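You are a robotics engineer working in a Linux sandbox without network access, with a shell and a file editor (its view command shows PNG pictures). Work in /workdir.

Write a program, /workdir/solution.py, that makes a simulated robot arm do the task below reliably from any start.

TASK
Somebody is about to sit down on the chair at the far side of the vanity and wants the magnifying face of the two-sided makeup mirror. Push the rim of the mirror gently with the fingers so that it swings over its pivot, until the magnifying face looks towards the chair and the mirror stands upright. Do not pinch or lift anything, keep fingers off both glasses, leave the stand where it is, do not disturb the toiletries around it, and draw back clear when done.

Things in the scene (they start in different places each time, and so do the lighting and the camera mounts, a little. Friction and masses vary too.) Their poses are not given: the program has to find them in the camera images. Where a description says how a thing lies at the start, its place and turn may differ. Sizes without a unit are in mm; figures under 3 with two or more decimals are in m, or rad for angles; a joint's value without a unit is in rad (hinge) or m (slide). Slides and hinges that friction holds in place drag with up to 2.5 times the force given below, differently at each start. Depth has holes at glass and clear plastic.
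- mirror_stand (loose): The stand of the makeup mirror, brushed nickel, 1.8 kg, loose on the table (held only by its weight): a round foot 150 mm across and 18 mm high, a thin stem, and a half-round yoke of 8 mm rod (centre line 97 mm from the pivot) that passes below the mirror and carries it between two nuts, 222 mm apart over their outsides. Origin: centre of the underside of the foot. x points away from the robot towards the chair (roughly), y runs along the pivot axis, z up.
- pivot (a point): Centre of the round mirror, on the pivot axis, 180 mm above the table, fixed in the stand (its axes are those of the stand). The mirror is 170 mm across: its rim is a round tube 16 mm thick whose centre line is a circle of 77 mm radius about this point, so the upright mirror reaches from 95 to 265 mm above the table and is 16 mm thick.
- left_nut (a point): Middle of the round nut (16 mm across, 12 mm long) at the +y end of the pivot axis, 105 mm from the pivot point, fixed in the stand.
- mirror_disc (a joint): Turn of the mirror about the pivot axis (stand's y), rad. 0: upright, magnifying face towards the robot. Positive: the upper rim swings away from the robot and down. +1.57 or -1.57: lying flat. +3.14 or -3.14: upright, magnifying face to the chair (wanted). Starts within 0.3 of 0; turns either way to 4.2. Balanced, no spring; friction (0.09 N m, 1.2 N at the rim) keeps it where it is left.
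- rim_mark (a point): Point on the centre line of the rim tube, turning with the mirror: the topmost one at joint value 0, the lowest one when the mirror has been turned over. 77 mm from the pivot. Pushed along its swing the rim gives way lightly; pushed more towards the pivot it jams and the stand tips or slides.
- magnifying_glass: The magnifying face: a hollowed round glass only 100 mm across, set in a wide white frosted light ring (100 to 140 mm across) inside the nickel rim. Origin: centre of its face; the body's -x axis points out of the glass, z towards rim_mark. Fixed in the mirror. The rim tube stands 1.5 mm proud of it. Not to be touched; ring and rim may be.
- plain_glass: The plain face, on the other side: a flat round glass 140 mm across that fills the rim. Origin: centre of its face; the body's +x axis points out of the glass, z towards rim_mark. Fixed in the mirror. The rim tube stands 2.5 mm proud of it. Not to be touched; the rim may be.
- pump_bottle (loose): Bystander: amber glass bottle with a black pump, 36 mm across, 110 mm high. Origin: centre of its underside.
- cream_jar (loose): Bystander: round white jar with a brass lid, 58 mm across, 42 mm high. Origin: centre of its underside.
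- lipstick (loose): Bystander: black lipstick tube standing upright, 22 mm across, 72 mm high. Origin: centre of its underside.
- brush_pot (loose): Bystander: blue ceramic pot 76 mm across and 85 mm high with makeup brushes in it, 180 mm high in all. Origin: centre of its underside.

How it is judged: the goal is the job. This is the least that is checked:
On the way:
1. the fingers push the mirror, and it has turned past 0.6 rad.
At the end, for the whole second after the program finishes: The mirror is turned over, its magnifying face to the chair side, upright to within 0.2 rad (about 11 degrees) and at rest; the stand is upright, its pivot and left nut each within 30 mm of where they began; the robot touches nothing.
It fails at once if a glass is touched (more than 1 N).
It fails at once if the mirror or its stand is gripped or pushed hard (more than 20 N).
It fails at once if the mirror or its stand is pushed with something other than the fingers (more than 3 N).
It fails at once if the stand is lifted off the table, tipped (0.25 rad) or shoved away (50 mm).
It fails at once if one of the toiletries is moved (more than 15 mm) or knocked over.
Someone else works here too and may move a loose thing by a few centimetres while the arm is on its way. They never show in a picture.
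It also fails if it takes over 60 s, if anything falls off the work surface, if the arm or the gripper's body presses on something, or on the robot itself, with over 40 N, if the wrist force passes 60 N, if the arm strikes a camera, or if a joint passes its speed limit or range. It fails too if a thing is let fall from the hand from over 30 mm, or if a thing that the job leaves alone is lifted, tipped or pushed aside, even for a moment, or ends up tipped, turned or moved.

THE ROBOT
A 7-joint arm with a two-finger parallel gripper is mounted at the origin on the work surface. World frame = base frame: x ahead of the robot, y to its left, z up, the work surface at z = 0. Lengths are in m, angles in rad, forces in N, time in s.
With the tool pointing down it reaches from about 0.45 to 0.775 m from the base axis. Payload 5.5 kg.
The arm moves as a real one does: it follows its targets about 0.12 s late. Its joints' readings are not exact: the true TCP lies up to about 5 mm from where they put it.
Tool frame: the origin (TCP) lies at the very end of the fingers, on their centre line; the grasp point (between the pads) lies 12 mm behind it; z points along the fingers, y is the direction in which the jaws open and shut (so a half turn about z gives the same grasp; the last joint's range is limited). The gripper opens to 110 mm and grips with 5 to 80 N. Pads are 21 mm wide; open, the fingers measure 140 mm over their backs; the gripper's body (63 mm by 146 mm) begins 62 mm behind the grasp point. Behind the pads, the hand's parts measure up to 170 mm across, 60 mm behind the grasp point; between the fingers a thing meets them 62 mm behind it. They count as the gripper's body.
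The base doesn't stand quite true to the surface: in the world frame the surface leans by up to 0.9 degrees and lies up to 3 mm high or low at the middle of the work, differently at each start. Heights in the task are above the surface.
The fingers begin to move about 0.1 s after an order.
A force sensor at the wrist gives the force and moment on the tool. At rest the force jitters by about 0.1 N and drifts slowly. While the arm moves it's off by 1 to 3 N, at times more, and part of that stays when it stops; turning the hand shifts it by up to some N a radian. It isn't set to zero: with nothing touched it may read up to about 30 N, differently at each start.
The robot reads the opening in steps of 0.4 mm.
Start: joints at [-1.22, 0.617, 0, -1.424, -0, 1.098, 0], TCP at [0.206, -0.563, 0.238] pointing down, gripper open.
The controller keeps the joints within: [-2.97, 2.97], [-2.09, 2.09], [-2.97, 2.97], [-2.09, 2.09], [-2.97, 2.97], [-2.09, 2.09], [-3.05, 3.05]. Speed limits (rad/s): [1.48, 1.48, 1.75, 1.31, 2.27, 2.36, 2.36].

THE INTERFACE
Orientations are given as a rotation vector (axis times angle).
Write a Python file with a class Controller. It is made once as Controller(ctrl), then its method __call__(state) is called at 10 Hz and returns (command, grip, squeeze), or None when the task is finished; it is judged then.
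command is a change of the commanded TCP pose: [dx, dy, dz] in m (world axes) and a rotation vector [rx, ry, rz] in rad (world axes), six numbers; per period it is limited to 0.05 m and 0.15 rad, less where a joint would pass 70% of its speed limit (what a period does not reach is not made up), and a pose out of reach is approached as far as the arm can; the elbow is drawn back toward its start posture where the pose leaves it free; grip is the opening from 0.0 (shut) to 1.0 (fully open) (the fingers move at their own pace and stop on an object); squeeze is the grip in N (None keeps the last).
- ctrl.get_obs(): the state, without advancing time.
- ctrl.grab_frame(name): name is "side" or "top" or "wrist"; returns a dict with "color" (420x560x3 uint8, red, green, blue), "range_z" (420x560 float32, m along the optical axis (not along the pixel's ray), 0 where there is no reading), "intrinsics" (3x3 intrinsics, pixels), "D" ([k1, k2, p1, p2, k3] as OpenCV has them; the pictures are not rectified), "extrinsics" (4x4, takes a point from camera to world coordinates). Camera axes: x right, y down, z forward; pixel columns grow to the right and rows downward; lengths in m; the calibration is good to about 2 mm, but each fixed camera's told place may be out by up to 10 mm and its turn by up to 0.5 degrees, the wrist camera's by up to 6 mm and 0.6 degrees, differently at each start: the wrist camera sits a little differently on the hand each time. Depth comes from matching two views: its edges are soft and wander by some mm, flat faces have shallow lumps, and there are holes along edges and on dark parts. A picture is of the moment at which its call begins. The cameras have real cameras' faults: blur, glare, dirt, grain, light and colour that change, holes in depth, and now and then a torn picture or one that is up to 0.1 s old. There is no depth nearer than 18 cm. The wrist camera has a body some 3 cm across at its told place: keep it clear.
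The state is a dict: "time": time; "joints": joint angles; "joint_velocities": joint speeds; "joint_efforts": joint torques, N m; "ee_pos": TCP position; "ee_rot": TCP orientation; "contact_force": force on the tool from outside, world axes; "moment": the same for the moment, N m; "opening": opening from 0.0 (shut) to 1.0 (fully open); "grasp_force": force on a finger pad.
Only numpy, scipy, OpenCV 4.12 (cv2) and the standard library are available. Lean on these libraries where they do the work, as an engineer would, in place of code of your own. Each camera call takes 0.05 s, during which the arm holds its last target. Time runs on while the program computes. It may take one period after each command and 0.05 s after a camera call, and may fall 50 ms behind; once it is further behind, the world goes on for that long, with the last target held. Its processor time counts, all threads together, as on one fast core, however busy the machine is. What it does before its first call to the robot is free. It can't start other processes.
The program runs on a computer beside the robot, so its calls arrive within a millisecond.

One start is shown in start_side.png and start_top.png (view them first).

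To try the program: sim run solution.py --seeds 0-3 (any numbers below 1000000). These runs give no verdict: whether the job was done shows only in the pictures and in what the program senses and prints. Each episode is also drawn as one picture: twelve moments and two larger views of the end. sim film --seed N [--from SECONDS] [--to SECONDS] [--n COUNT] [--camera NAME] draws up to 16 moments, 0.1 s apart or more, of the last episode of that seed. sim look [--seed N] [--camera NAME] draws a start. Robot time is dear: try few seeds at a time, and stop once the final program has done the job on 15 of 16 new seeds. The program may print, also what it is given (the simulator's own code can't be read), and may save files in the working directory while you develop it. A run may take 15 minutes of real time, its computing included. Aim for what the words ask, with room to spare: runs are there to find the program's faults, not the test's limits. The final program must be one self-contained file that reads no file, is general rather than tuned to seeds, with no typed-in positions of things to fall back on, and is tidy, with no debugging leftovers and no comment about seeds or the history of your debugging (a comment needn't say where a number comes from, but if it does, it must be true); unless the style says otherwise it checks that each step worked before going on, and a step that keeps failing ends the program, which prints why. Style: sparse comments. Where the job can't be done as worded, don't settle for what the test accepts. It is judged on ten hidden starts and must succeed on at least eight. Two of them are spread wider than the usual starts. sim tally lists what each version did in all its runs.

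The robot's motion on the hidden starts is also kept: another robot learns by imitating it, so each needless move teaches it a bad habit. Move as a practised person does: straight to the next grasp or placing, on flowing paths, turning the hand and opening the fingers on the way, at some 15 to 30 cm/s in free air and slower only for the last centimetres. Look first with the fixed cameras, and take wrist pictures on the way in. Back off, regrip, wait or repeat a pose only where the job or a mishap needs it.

View /workdir/start_side.png

View /workdir/start_top.png

```bash
cd /workdir; ls -la; sim --help; nproc; python3 -c "import sys,scipy,numpy,cv2;print(sys.version,scipy.__version__,numpy.__version__,cv2.__version__)"; python3 -c "import matplotlib"
```

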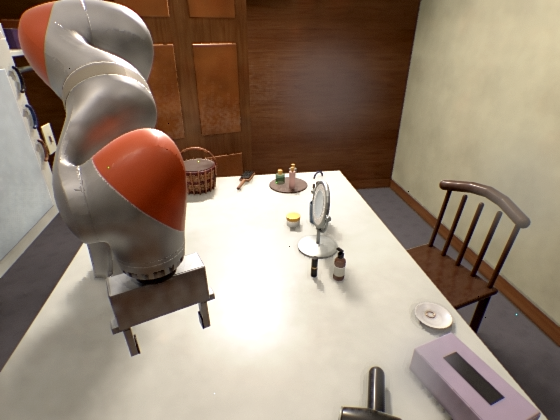

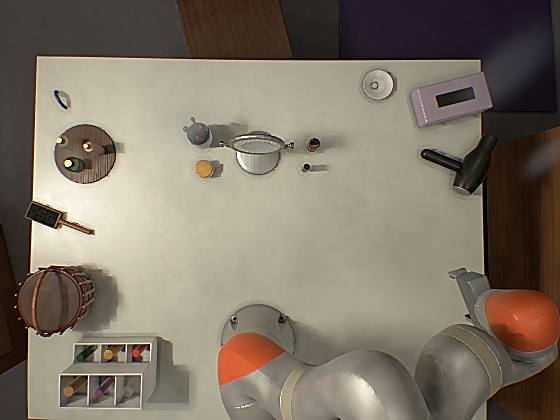

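```text
total 580
drwxr-xr-x  3 agent agent   4096 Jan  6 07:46 .
drwxr-xr-x 23 root  root    4096 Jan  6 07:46 ..
drwxr-xr-x  2 agent agent   4096 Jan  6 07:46 pics
-rw-r--r--  1 agent agent 300970 Jan  1  1970 start_side.png
-rw-r--r--  1 agent agent 276955 Jan  1  1970 start_top.png
usage: sim [-h] {run,look,film,tally} ...

positional arguments:
  {run,look,film,tally}

options:
  -h, --help            show this help message and exit
4
3.13.15 (main, Aug  5 2026, 12:25:43) [GCC 15.3.0] 1.16.1 2.3.5 4.12.0
Traceback (most recent call last):
  File "<string>", line 1, in <module>
    import matplotlib
ModuleNotFoundError: No module named 'matplotlib'
```

```bash
cd /workdir; for c in run look film tally; do sim $c --help; done; ls pics; sim tally
```

```text
usage: sim run [-h] [--seeds SEEDS] [--film] program

positional arguments:
  program

options:
  -h, --help     show this help message and exit
  --seeds SEEDS
  --film
usage: sim look [-h] [--seed SEED] [--camera CAMERA]

options:
  -h, --help       show this help message and exit
  --seed SEED
  --camera CAMERA
usage: sim film [-h] [--seed SEED] [--from START] [--to STOP] [--n N]
                [--camera CAMERA]

options:
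  -h, --help       show this help message and exit
  --seed SEED
  --from START
  --to STOP
  --n N
  --camera CAMERA
usage: sim tally [-h] [program]

positional arguments:
  program

options:
  -h, --help  show this help message and exit
no runs yet
```

```bash
cd /workdir; mkdir -p dev data; cat > dev/cap.py <<'E'
import numpy as np, pickle, os, time
class Controller:
    def __init__(s, ctrl): s.c=ctrl
    def __call__(s, st):
        d={n:s.c.grab_frame(n) for n in ("side","top","wrist")}
        d['st']=st
        fn='/workdir/data/cap_%d.pkl'%(time.time()*1000)
        pickle.dump(d,open(fn,'wb')); print(fn)
        return None
E
time sim run dev/cap.py --seeds 0-7; ls data pics
```

```text
seed 0: ran (1.45 s)
  peaks (forces smoothed over 0.04 s; joint_speed as a share of its limit): {'wrist_N': 0.03, 'joint_speed': 0.0}
  printed:
    /workdir/data/cap_1799221690186.pkl
seed 1: ran (1.45 s)
  peaks (forces smoothed over 0.04 s; joint_speed as a share of its limit): {'wrist_N': 0.03, 'joint_speed': 0.0}
  printed:
    /workdir/data/cap_1799221690274.pkl
seed 2: ran (1.45 s)
  peaks (forces smoothed over 0.04 s; joint_speed as a share of its limit): {'wrist_N': 0.03, 'joint_speed': 0.0}
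  printed:
    /workdir/data/cap_1799221690241.pkl
seed 3: ran (1.45 s)
  peaks (forces smoothed over 0.04 s; joint_speed as a share of its limit): {'wrist_N': 0.03, 'joint_speed': 0.0}
  printed:
    /workdir/data/cap_1799221690117.pkl
seed 4: ran (1.45 s)
  peaks (forces smoothed over 0.04 s; joint_speed as a share of its limit): {'wrist_N': 0.04, 'joint_speed': 0.0}
  printed:
    /workdir/data/cap_1799221697333.pkl
seed 5: ran (1.45 s)
  peaks (forces smoothed over 0.04 s; joint_speed as a share of its limit): {'wrist_N': 0.03, 'joint_speed': 0.0}
  printed:
    /workdir/data/cap_1799221697040.pkl
seed 6: ran (1.45 s)
  peaks (forces smoothed over 0.04 s; joint_speed as a share of its limit): {'wrist_N': 0.03, 'joint_speed': 0.0}
  printed:
    /workdir/data/cap_1799221697773.pkl
seed 7: ran (1.45 s)
  peaks (forces smoothed over 0.04 s; joint_speed as a share of its limit): {'wrist_N': 0.05, 'joint_speed': 0.0}
  printed:
    /workdir/data/cap_1799221696964.pkl
8 run
data:
cap_1799221690117.pkl
cap_1799221690186.pkl
cap_1799221690241.pkl
cap_1799221690274.pkl
cap_1799221696964.pkl
cap_1799221697040.pkl
cap_1799221697333.pkl
cap_1799221697773.pkl

pics:

real	0m15.391s
user	0m0.047s
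sys	0m0.004s
```

```bash
cd /workdir/data; i=0; for t in 690186 690274 690241 690117 697333 697040 697773 696964; do mv cap_1799221$t.pkl s$i.pkl; i=$((i+1)); done; cd ..; cat > dev/v.py <<'E'
import pickle,numpy as np,cv2
np.set_printoptions(precision=4,suppress=True)
D=[pickle.load(open(f'data/s{i}.pkl','rb')) for i in range(8)]
for d in D[:2]:
    print(d['st'])
    for n in ('side','top','wrist'): print(n,d[n]['intrinsics'],d[n]['D'],d[n]['extrinsics'],sep='\n')
def grid(L,c): return np.vstack([np.hstack(L[i:i+c]) for i in range(0,len(L),c)])
cv2.imwrite('pics/tops.png',grid([d['top']['color'][20:300,:,::-1] for d in D],2))
d=D[0]
L=[]
for n in ('side','top','wrist'):
    z=d[n]['range_z']; lo,hi=np.percentile(z[z>0],[2,80])
    c=cv2.applyColorMap(np.uint8(np.clip((z-lo)/(hi-lo),0,1)*255),cv2.COLORMAP_TURBO); c[z==0]=0
    L+=[d[n]['color'][...,::-1],c]
cv2.imwrite('pics/d0.png',grid(L,2))
E
python3 dev/v.py
```

View /workdir/pics/tops.png

View /workdir/pics/d0.png

```text
{'time': 0.0, 'joints': array([-1.22  ,  0.6173,  0.    , -1.4244, -0.    ,  1.0982,  0.    ]), 'joint_velocities': array([-0.0019, -0.0011, -0.0017, -0.0008,  0.0009,  0.0026,  0.0004]), 'joint_efforts': array([ -0.1634, -59.8703,  -0.5105,  24.8754,  -0.6466,  -0.0331,
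         0.0247]), 'ee_pos': array([ 0.2062, -0.5635,  0.2375]), 'ee_rot': array([ 1.799 ,  2.5738, -0.0015]), 'contact_force': array([ 2.4414,  4.523 , -7.5653]), 'moment': array([ 0.1566, -0.1581, -0.0468]), 'grasp_force': 0.0, 'opening': 0.9984705882352942}
side
[[341.8625   0.     283.56  ]
 [  0.     341.3812 212.1163]
 [  0.       0.       1.    ]]
[-0.0551  0.0623 -0.0006  0.0009 -0.0206]
[[ 0.9876 -0.0713  0.1401  0.3304]
 [-0.1571 -0.4668  0.8703 -1.0297]
 [ 0.0034 -0.8815 -0.4722  0.7038]
 [ 0.      0.      0.      1.    ]]
top
[[424.375    0.     271.625 ]
 [  0.     424.375  191.5625]
 [  0.       0.       1.    ]]
[ 0.16 -0.22  0.    0.    0.  ]
[[-0.0102 -0.9981  0.0605  0.4152]
 [-0.9999  0.0106  0.0062 -0.0463]
 [-0.0068 -0.0604 -0.9982  1.4192]
 [ 0.      0.      0.      1.    ]]
wrist
[[338.9313   0.     288.0312]
 [  0.     338.4675 212.6937]
 [  0.       0.       1.    ]]
[-0.0568  0.0683 -0.0002  0.0008 -0.0218]
[[-0.9391 -0.3321 -0.0885  0.2322]
 [-0.3437  0.908   0.2395 -0.6219]
 [ 0.0009  0.2553 -0.9669  0.3749]
 [ 0.      0.      0.      1.    ]]
{'time': 0.0, 'joints': array([-1.22  ,  0.6173,  0.    , -1.4244,  0.    ,  1.0983, -0.    ]), 'joint_velocities': array([-0.0016, -0.0001,  0.0021,  0.0014,  0.0013,  0.001 ,  0.0009]), 'joint_efforts': array([  0.7169, -59.9921,  -0.0719,  24.8332,  -0.5768,  -0.0072,
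         0.0243]), 'ee_pos': array([ 0.2062, -0.5635,  0.2375]), 'ee_rot': array([ 1.799 ,  2.574 , -0.0014]), 'contact_force': array([ 0.6268, -4.4327, -1.9541]), 'moment': array([-0.0501, -0.0171, -0.0025]), 'grasp_force': 0.0, 'opening': 0.9984705882352942}
side
[[341.8625   0.     283.56  ]
 [  0.     341.3812 212.1163]
 [  0.       0.       1.    ]]
[-0.0551  0.0623 -0.0006  0.0009 -0.0206]
[[ 0.9838 -0.1195  0.1338  0.3389]
 [-0.1753 -0.4826  0.8581 -1.0093]
 [-0.0379 -0.8676 -0.4957  0.7268]
 [ 0.      0.      0.      1.    ]]
top
[[424.375    0.     271.625 ]
 [  0.     424.375  191.5625]
 [  0.       0.       1.    ]]
[ 0.16 -0.22  0.    0.    0.  ]
[[-0.0201 -0.9981  0.0577  0.4102]
 [-0.9998  0.0203  0.0029 -0.0212]
 [-0.004  -0.0576 -0.9983  1.4354]
 [ 0.      0.      0.      1.    ]]
wrist
[[338.9313   0.     288.0312]
 [  0.     338.4675 212.6937]
 [  0.       0.       1.    ]]
[-0.0568  0.0683 -0.0002  0.0008 -0.0218]
[[-0.9391 -0.3321 -0.0885  0.2322]
 [-0.3437  0.908   0.2395 -0.6219]
 [ 0.0009  0.2553 -0.9669  0.3749]
 [ 0.      0.      0.      1.    ]]
```

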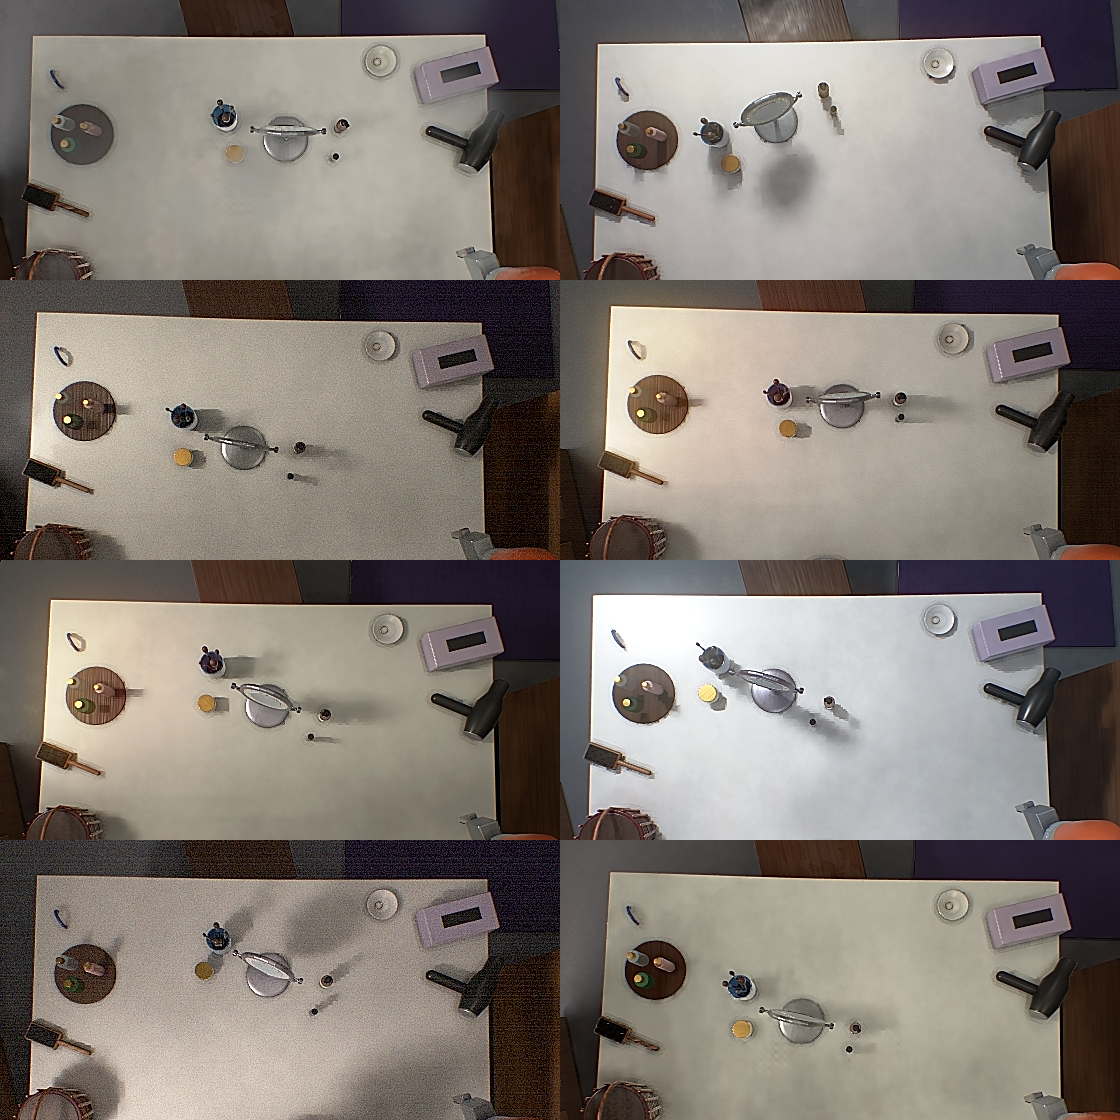

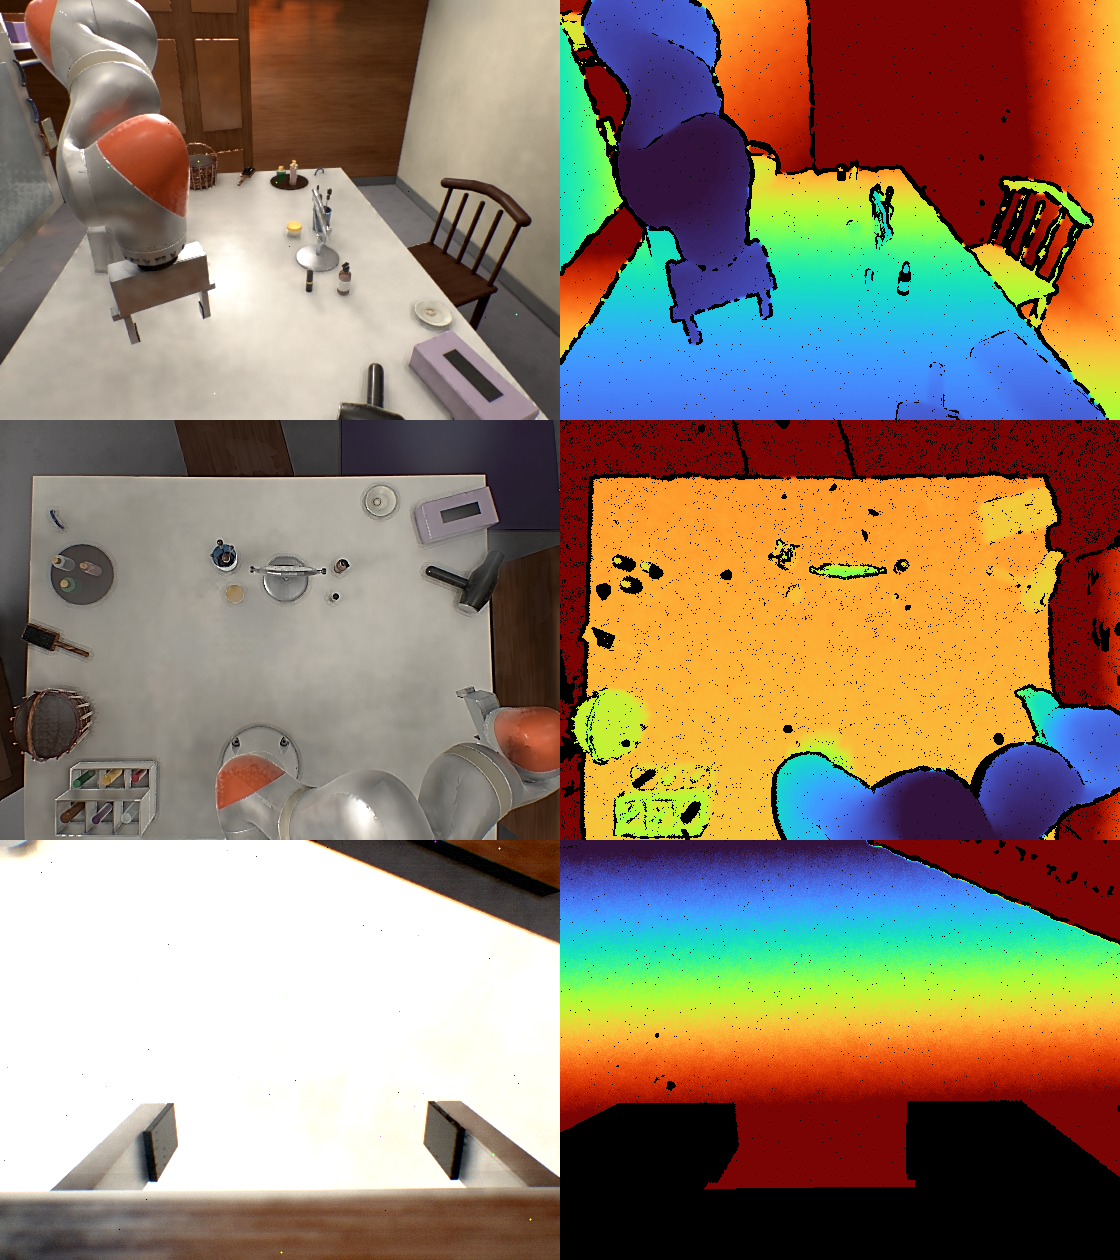

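```bash
cd /workdir; cat > dev/u.py <<'E'
import pickle,numpy as np,cv2
from scipy.spatial.transform import Rotation as Rot
np.set_printoptions(precision=4,suppress=True,linewidth=160)
def cloud(f):
    z=f['range_z']; v,u=np.nonzero(z>0)
    n=cv2.undistortPoints(np.stack([u,v],1).astype(np.float64)[:,None],f['intrinsics'],np.array(f['D']))[:,0]
    p=np.c_[n,np.ones(len(n))]*z[v,u][:,None]
    T=f['extrinsics']; return p@T[:3,:3].T+T[:3,3]
def grid(L,c):
    L=list(L)
    while len(L)%c: L.append(np.zeros_like(L[0]))
    return np.vstack([np.hstack(L[i:i+c]) for i in range(0,len(L),c)])
def scat(sets,ax,c0,half=0.16,S=360):
    im=np.full((S,S,3),255,np.uint8)
    for P,col in sets:
        q=(P[:,ax]-c0[ax])/half*S/2
        for a,b in q: cv2.circle(im,(int(S/2+a),int(S/2-b)),1,col,-1)
    cv2.rectangle(im,(0,0),(S-1,S-1),(0,0,0))
    return im
E
cat > dev/v2.py <<'E'
from u import *
L=[]
for i in range(8):
    d=pickle.load(open(f'data/s{i}.pkl','rb'))
    P=cloud(d['top']);Q=cloud(d['side'])
    m=(P[:,0]>.35)&(P[:,0]<.85)&(abs(P[:,1])<.4)&(P[:,2]>.2)&(P[:,2]<.3)
    c=np.median(P[m],0);print(i,c,m.sum()); c[2]=.15
    f=lambda P:P[(np.abs(P-c)[:,:2].max(1)<.16)&(P[:,2]>.012)]
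    if i<4: L+=[scat([(f(P),(255,0,0)),(f(Q),(0,0,255))],ax,c) for ax in([0,1],[0,2],[1,2])]
cv2.imwrite('pics/pc.png',grid(L,3))
T=d['wrist']['extrinsics'];R=Rot.from_rotvec(d['st']['ee_rot']).as_matrix()
print(R.T@T[:3,:3],R.T@(T[:3,3]-d['st']['ee_pos']))
cv2.imwrite('pics/w.png',grid([pickle.load(open(f'data/s{i}.pkl','rb'))['wrist']['color'][200:,:,::-1] for i in range(8)],2))
E
python3 dev/v2.py
```

View /workdir/pics/pc.png

View /workdir/pics/w.png

```text
0 [ 0.5986 -0.0784  0.238 ] 291
1 [0.6795 0.1707 0.226 ] 432
2 [0.5099 0.0559 0.2437] 163
3 [ 0.6141 -0.0518  0.241 ] 319
4 [ 0.5959 -0.0083  0.2309] 334
5 [0.6297 0.1498 0.2334] 210
6 [ 0.6275 -0.0243  0.234 ] 303
7 [0.4511 0.0834 0.238 ] 260
[[-0.0001  0.9665  0.2568]
 [-1.      0.0001 -0.0009]
 [-0.0009 -0.2568  0.9665]] [-0.0641  0.0044 -0.1374]
```

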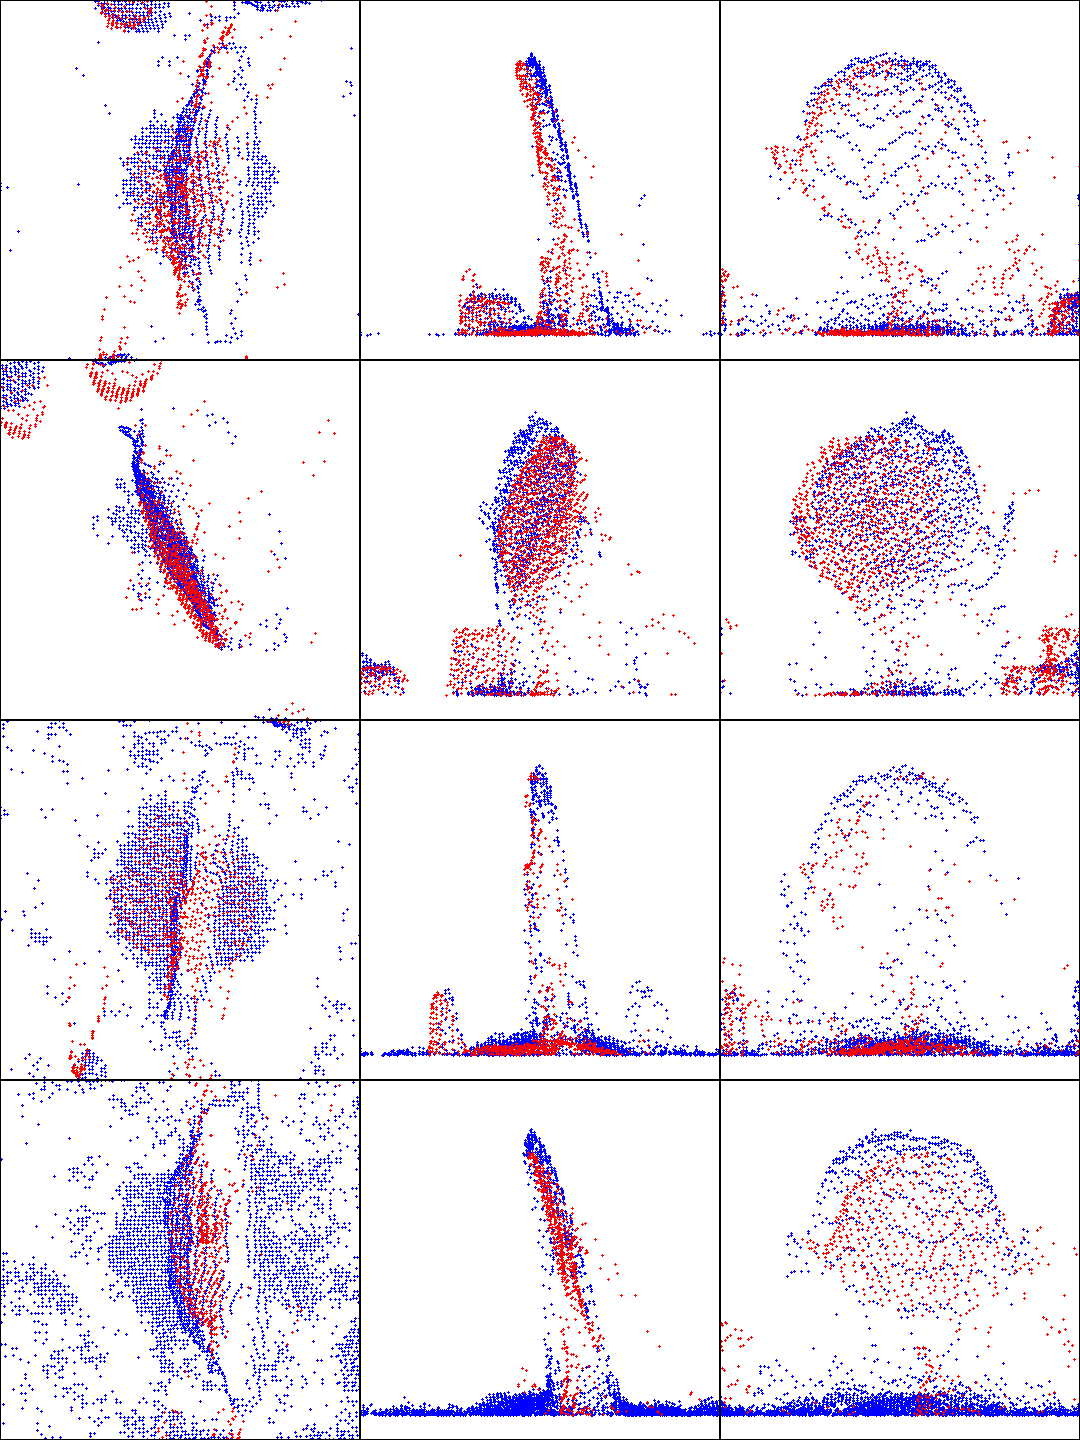

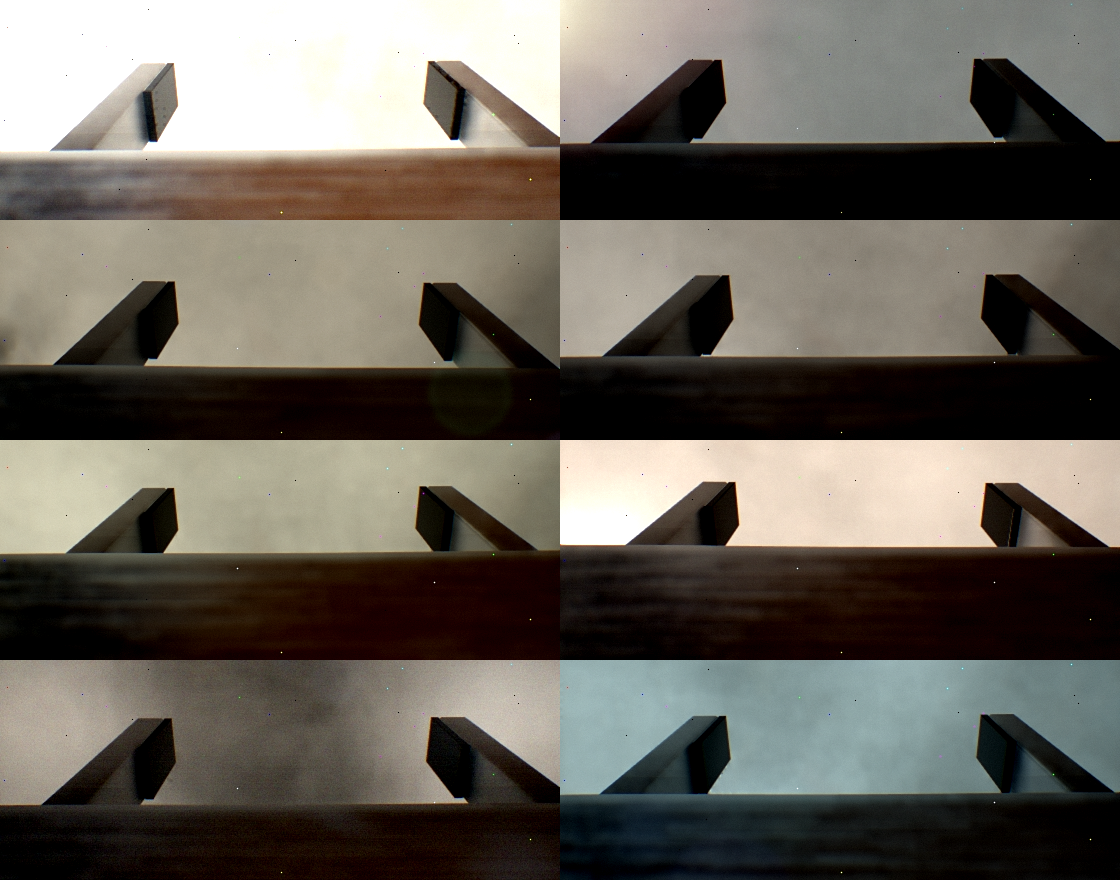

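```bash
cd /workdir; cat > dev/appr.py <<'E'
import numpy as np, pickle, time, cv2
from scipy.spatial.transform import Rotation as Rot, Slerp
def cloud(f):
    z=f['range_z'][::2,::2]; v,u=np.nonzero(z>0)
    n=cv2.undistortPoints(2*np.stack([u,v],1).astype(np.float64)[:,None],f['intrinsics'],np.array(f['D']))[:,0]
    p=np.c_[n,np.ones(len(n))]*z[v,u][:,None]
    T=f['extrinsics']; return p@T[:3,:3].T+T[:3,3]
class Controller:
    def __init__(s, ctrl): s.c=ctrl; s.g=s.run(); s.log=[]
    def __call__(s, st):
        s.st=st; return next(s.g,None)
    def run(s):
        top=s.c.grab_frame('top'); side=s.c.grab_frame('side'); w=s.c.grab_frame('wrist')
        P=cloud(top); P=P[(P[:,0]>.35)&(P[:,0]<.85)&(abs(P[:,1])<.4)&(P[:,2]>.2)&(P[:,2]<.3)]
        c=np.median(P,0); c[2]=.18; a=np.linalg.svd(P[:,:2]-P[:,:2].mean(0),full_matrices=False)[2][0]; a*=np.sign(a[1]); yaw=np.arctan2(-a[0],a[1])
        Rz=Rot.from_euler('z',yaw); R1=Rz*Rot.from_euler('y',np.pi)
        p0=s.st['ee_pos'];R0=Rot.from_rotvec(s.st['ee_rot'])
        p3=c+Rz.apply([-.06,-.03,.085]); p2=c+Rz.apply([-.07,-.03,.28]); p1=p0+.4*(p3-p0)+[0,0,.12]
        t=np.linspace(0,1,400)[:,None]; B=(1-t)**3*p0+3*t*(1-t)**2*p1+3*t*t*(1-t)*p2+t**3*p3
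        L=np.r_[0,np.cumsum(np.linalg.norm(np.diff(B,axis=0),axis=1))]
        sl=Slerp([0,1],Rot.concatenate([R0,R1])); d=0;v=0;p=p0;R=R0;rest=0
        while rest<5:
            v=min(v+.07,.28,max(.03,1.3*(L[-1]-d))); d=min(L[-1],d+v*.1); rest+=d==L[-1]
            q=np.array([np.interp(d,L,B[:,i]) for i in range(3)]); Rn=sl(min(1,d/L[-1]/.85))
            f=s.c.grab_frame('wrist') if L[-1]-d<.3 else None
            s.log.append(dict(st=s.st,cmd=q,R=Rn.as_rotvec(),f=f))
            yield np.r_[q-p,(Rn*R.inv()).as_rotvec()],0.0,5
            p=q;R=Rn
        fn='/workdir/data/a_%.3f.pkl'%c[0]; print(fn,c,yaw)
        pickle.dump(dict(log=s.log,top=top,side=side,wrist=w,c=c,yaw=yaw),open(fn,'wb'))
E
sim run dev/appr.py --seeds 0-2; ls pics data
```

```text
seed 0: ran (7.5 s)
  peaks (forces smoothed over 0.04 s; joint_speed as a share of its limit): {'wrist_N': 3.57, 'joint_speed': 0.26}
  printed:
    /workdir/data/a_0.598.pkl [ 0.59758921 -0.07975537  0.18      ] 0.009354769100626248
seed 1: ran (8.45 s)
  peaks (forces smoothed over 0.04 s; joint_speed as a share of its limit): {'wrist_N': 3.54, 'joint_speed': 0.32}
  printed:
    /workdir/data/a_0.681.pkl [0.68101373 0.17316107 0.18      ] 0.40809737848343086
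seed 2: ran (7.8 s)
  peaks (forces smoothed over 0.04 s; joint_speed as a share of its limit): {'wrist_N': 3.56, 'joint_speed': 0.34}
  printed:
    /workdir/data/a_0.513.pkl [0.51261442 0.06661777 0.18      ] -0.14833087544400897
seed 0 drawn, picture: /workdir/pics/film_11_0.png
seed 1 drawn, picture: /workdir/pics/film_11_1.png
seed 2 drawn, picture: /workdir/pics/film_11_2.png
3 run
data:
a_0.513.pkl
a_0.598.pkl
a_0.681.pkl
s0.pkl
s1.pkl
s2.pkl
s3.pkl
s4.pkl
s5.pkl
s6.pkl
s7.pkl

pics:
d0.png
film_11_0.png
film_11_1.png
film_11_2.png
pc.png
tops.png
w.png
```

```bash
cd /workdir; cat > dev/v3.py <<'E'
from u import *
d=pickle.load(open('data/a_0.598.pkl','rb'))
for l in d['log']:
    s=l['st'];print('%.2f'%s['time'],l['cmd'],s['ee_pos'],s['contact_force'].round(1),s['joints'][2].round(3),round(s['opening'],2), None if l['f'] is None else l['f']['extrinsics'][:3,3])
L=[]
for n in ('0.598','0.681','0.513'):
    d=pickle.load(open(f'data/a_{n}.pkl','rb'))
    F=[l['f'] for l in d['log'] if l['f']]
    for k in (3,8,16):
        f=F[k];z=f['range_z']
        c=cv2.applyColorMap(np.uint8(np.clip((z-.18)/.35,0,1)*255),cv2.COLORMAP_TURBO); c[z==0]=0
        L.append(cv2.resize(np.vstack([f['color'][:360,:,::-1],c[:360]]),None,fx=.75,fy=.75,interpolation=cv2.INTER_AREA))
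cv2.imwrite('pics/w.png',grid(L,3))
E
python3 dev/v3.py
```

View /workdir/pics/w.png

View /workdir/pics/film_11_0.png

```text
0.00 [ 0.2098 -0.5586  0.241 ] [ 0.2062 -0.5635  0.2375] [ 2.4  4.5 -7.6] 0.0 1.0 None
0.25 [ 0.217  -0.5488  0.2479] [ 0.2068 -0.5626  0.2381] [ 1.7  3.6 -8.3] 0.001 1.0 None
0.35 [ 0.2278 -0.5339  0.258 ] [ 0.2101 -0.558   0.2413] [ 1.6  4.4 -7.8] 0.005 0.76 None
0.45 [ 0.2424 -0.5138  0.271 ] [ 0.2169 -0.5488  0.2478] [ 1.6  3.5 -7.9] 0.013 0.4 None
0.55 [ 0.2571 -0.4935  0.2834] [ 0.2275 -0.5346  0.2575] [ 1.3  3.7 -9.2] 0.025 0.08 None
0.65 [ 0.2719 -0.4729  0.2953] [ 0.2411 -0.5161  0.2695] [ 1.7  5.1 -7.5] 0.042 0.01 None
0.75 [ 0.2869 -0.4521  0.3066] [ 0.2556 -0.4962  0.2818] [ 0.9  3.8 -7. ] 0.059 0.0 None
0.85 [ 0.3019 -0.4311  0.3173] [ 0.2705 -0.4758  0.2937] [ 2.2  3.7 -7.4] 0.078 0.0 None
0.95 [ 0.3172 -0.4099  0.3275] [ 0.2854 -0.455   0.3051] [ 1.4  3.8 -8. ] 0.096 0.0 None
1.05 [ 0.3325 -0.3884  0.3369] [ 0.3004 -0.434   0.3159] [ 1.8  4.5 -7.4] 0.115 0.0 None
1.15 [ 0.348  -0.3668  0.3457] [ 0.3156 -0.4128  0.326 ] [ 2.2  4.5 -7.6] 0.134 0.0 None
1.25 [ 0.3636 -0.345   0.3537] [ 0.331  -0.3915  0.3356] [ 1.4  4.4 -7.5] 0.153 0.0 None
1.35 [ 0.3793 -0.323   0.3608] [ 0.3464 -0.3699  0.3444] [ 1.2  4.9 -8.5] 0.172 0.0 None
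1.45 [ 0.3952 -0.3008  0.3669] [ 0.362  -0.3481  0.3524] [ 1.4  3.6 -7.5] 0.191 0.0 None
1.55 [ 0.4113 -0.2784  0.3718] [ 0.3778 -0.3261  0.3596] [ 1.4  4.8 -7.3] 0.21 0.0 [ 0.4356 -0.3537  0.497 ]
1.70 [ 0.4275 -0.2558  0.3754] [ 0.3962 -0.3     0.3669] [-0.1  2.5 -8. ] 0.231 0.0 [ 0.4559 -0.3234  0.5042]
1.85 [ 0.4438 -0.2331  0.3772] [ 0.4124 -0.2773  0.3718] [ 0.3  2.1 -8.2] 0.25 0.0 [ 0.4735 -0.2968  0.5092]
2.00 [ 0.4602 -0.2105  0.3769] [ 0.4286 -0.2547  0.3753] [-0.4  2.  -7.6] 0.267 0.0 [ 0.4908 -0.2704  0.5126]
2.15 [ 0.4747 -0.1907  0.3743] [ 0.4449 -0.2321  0.3769] [-0.8  2.6 -7.8] 0.283 0.0 [ 0.508  -0.2439  0.5143]
2.30 [ 0.4871 -0.1738  0.3697] [ 0.461  -0.2099  0.3765] [-0.2  3.2 -6.9] 0.298 0.0 [ 0.5246 -0.2178  0.5138]
2.45 [ 0.4975 -0.1596  0.3636] [ 0.4752 -0.1903  0.3738] [-0.   3.3 -7.2] 0.309 0.0 [ 0.5392 -0.1947  0.5111]
2.60 [ 0.5062 -0.148   0.3563] [ 0.4875 -0.1735  0.3692] [ 0.   2.6 -7.1] 0.315 0.0 [ 0.5516 -0.1749  0.5065]
2.75 [ 0.5133 -0.1388  0.3483] [ 0.4979 -0.1594  0.363 ] [ 0.5  3.6 -7.3] 0.318 0.0 [ 0.562  -0.1582  0.5004]
2.90 [ 0.5189 -0.1316  0.3401] [ 0.5064 -0.148   0.3558] [ 0.9  2.9 -6.7] 0.318 0.0 [ 0.5705 -0.1446  0.4931]
3.05 [ 0.5232 -0.1261  0.332 ] [ 0.5134 -0.1387  0.3478] [ 0.9  3.1 -6.6] 0.314 0.0 [ 0.5774 -0.134   0.4851]
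3.20 [ 0.5265 -0.122   0.3243] [ 0.519  -0.1315  0.3396] [ 0.5  3.3 -6.9] 0.306 0.0 [ 0.583  -0.1266  0.477 ]
3.35 [ 0.5291 -0.1189  0.3173] [ 0.5232 -0.126   0.3316] [ 0.6  3.2 -6.7] 0.297 0.0 [ 0.5873 -0.1211  0.4689]
3.50 [ 0.531  -0.1167  0.3109] [ 0.5266 -0.1219  0.324 ] [ 1.   4.2 -7.2] 0.287 0.0 [ 0.5906 -0.117   0.4613]
3.65 [ 0.5325 -0.115   0.3052] [ 0.5291 -0.1189  0.317 ] [ 0.7  3.9 -7.3] 0.277 0.0 [ 0.5931 -0.1139  0.4543]
3.80 [ 0.5336 -0.1138  0.3001] [ 0.531  -0.1166  0.3107] [ 1.   3.7 -7. ] 0.267 0.0 [ 0.595  -0.1117  0.448 ]
3.95 [ 0.5344 -0.1129  0.2957] [ 0.5325 -0.115   0.305 ] [ 0.8  4.1 -7.3] 0.257 0.0 [ 0.5965 -0.1101  0.4423]
4.10 [ 0.5351 -0.1123  0.2917] [ 0.5336 -0.1138  0.3   ] [ 1.   3.7 -7.2] 0.248 0.0 [ 0.5976 -0.1088  0.4373]
4.25 [ 0.5356 -0.1118  0.2883] [ 0.5345 -0.1129  0.2955] [ 1.2  3.8 -7. ] 0.239 0.0 [ 0.5985 -0.1079  0.4328]
4.40 [ 0.5361 -0.1114  0.2853] [ 0.5351 -0.1122  0.2916] [ 0.6  4.  -7.4] 0.23 0.0 [ 0.5991 -0.1073  0.4289]
4.55 [ 0.5364 -0.1111  0.2823] [ 0.5357 -0.1117  0.2882] [ 1.2  4.2 -7.3] 0.222 0.0 [ 0.5997 -0.1068  0.4255]
4.70 [ 0.5368 -0.1108  0.2794] [ 0.536  -0.1114  0.2851] [ 0.8  4.  -7.1] 0.213 0.0 [ 0.6001 -0.1064  0.4225]
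4.85 [ 0.5371 -0.1106  0.2764] [ 0.5364 -0.111   0.2822] [ 1.   3.6 -7.5] 0.206 0.0 [ 0.6004 -0.1061  0.4195]
5.00 [ 0.5373 -0.1105  0.2734] [ 0.5368 -0.1108  0.2792] [ 0.9  3.9 -7.4] 0.198 0.0 [ 0.6008 -0.1059  0.4165]
5.15 [ 0.5375 -0.1104  0.2704] [ 0.5371 -0.1106  0.2762] [ 0.4  3.8 -7.5] 0.191 0.0 [ 0.6011 -0.1057  0.4135]
5.30 [ 0.5377 -0.1103  0.2674] [ 0.5373 -0.1105  0.2732] [ 1.3  4.  -7.5] 0.184 0.0 [ 0.6013 -0.1055  0.4106]
5.45 [ 0.5379 -0.1103  0.265 ] [ 0.5376 -0.1103  0.2703] [ 0.9  3.9 -7.1] 0.177 0.0 [ 0.6015 -0.1054  0.4076]
5.60 [ 0.5379 -0.1103  0.265 ] [ 0.5377 -0.1103  0.2674] [ 0.8  3.9 -7.4] 0.17 0.0 [ 0.6017 -0.1054  0.4047]
5.75 [ 0.5379 -0.1103  0.265 ] [ 0.5378 -0.1103  0.2653] [ 1.2  3.8 -7.8] 0.164 0.0 [ 0.6018 -0.1053  0.4026]
5.90 [ 0.5379 -0.1103  0.265 ] [ 0.5378 -0.1103  0.265 ] [ 1.1  4.  -7.5] 0.158 0.0 [ 0.6019 -0.1053  0.4023]
6.05 [ 0.5379 -0.1103  0.265 ] [ 0.5378 -0.1103  0.265 ] [ 1.   3.9 -7.6] 0.152 0.0 [ 0.6019 -0.1053  0.4023]
```

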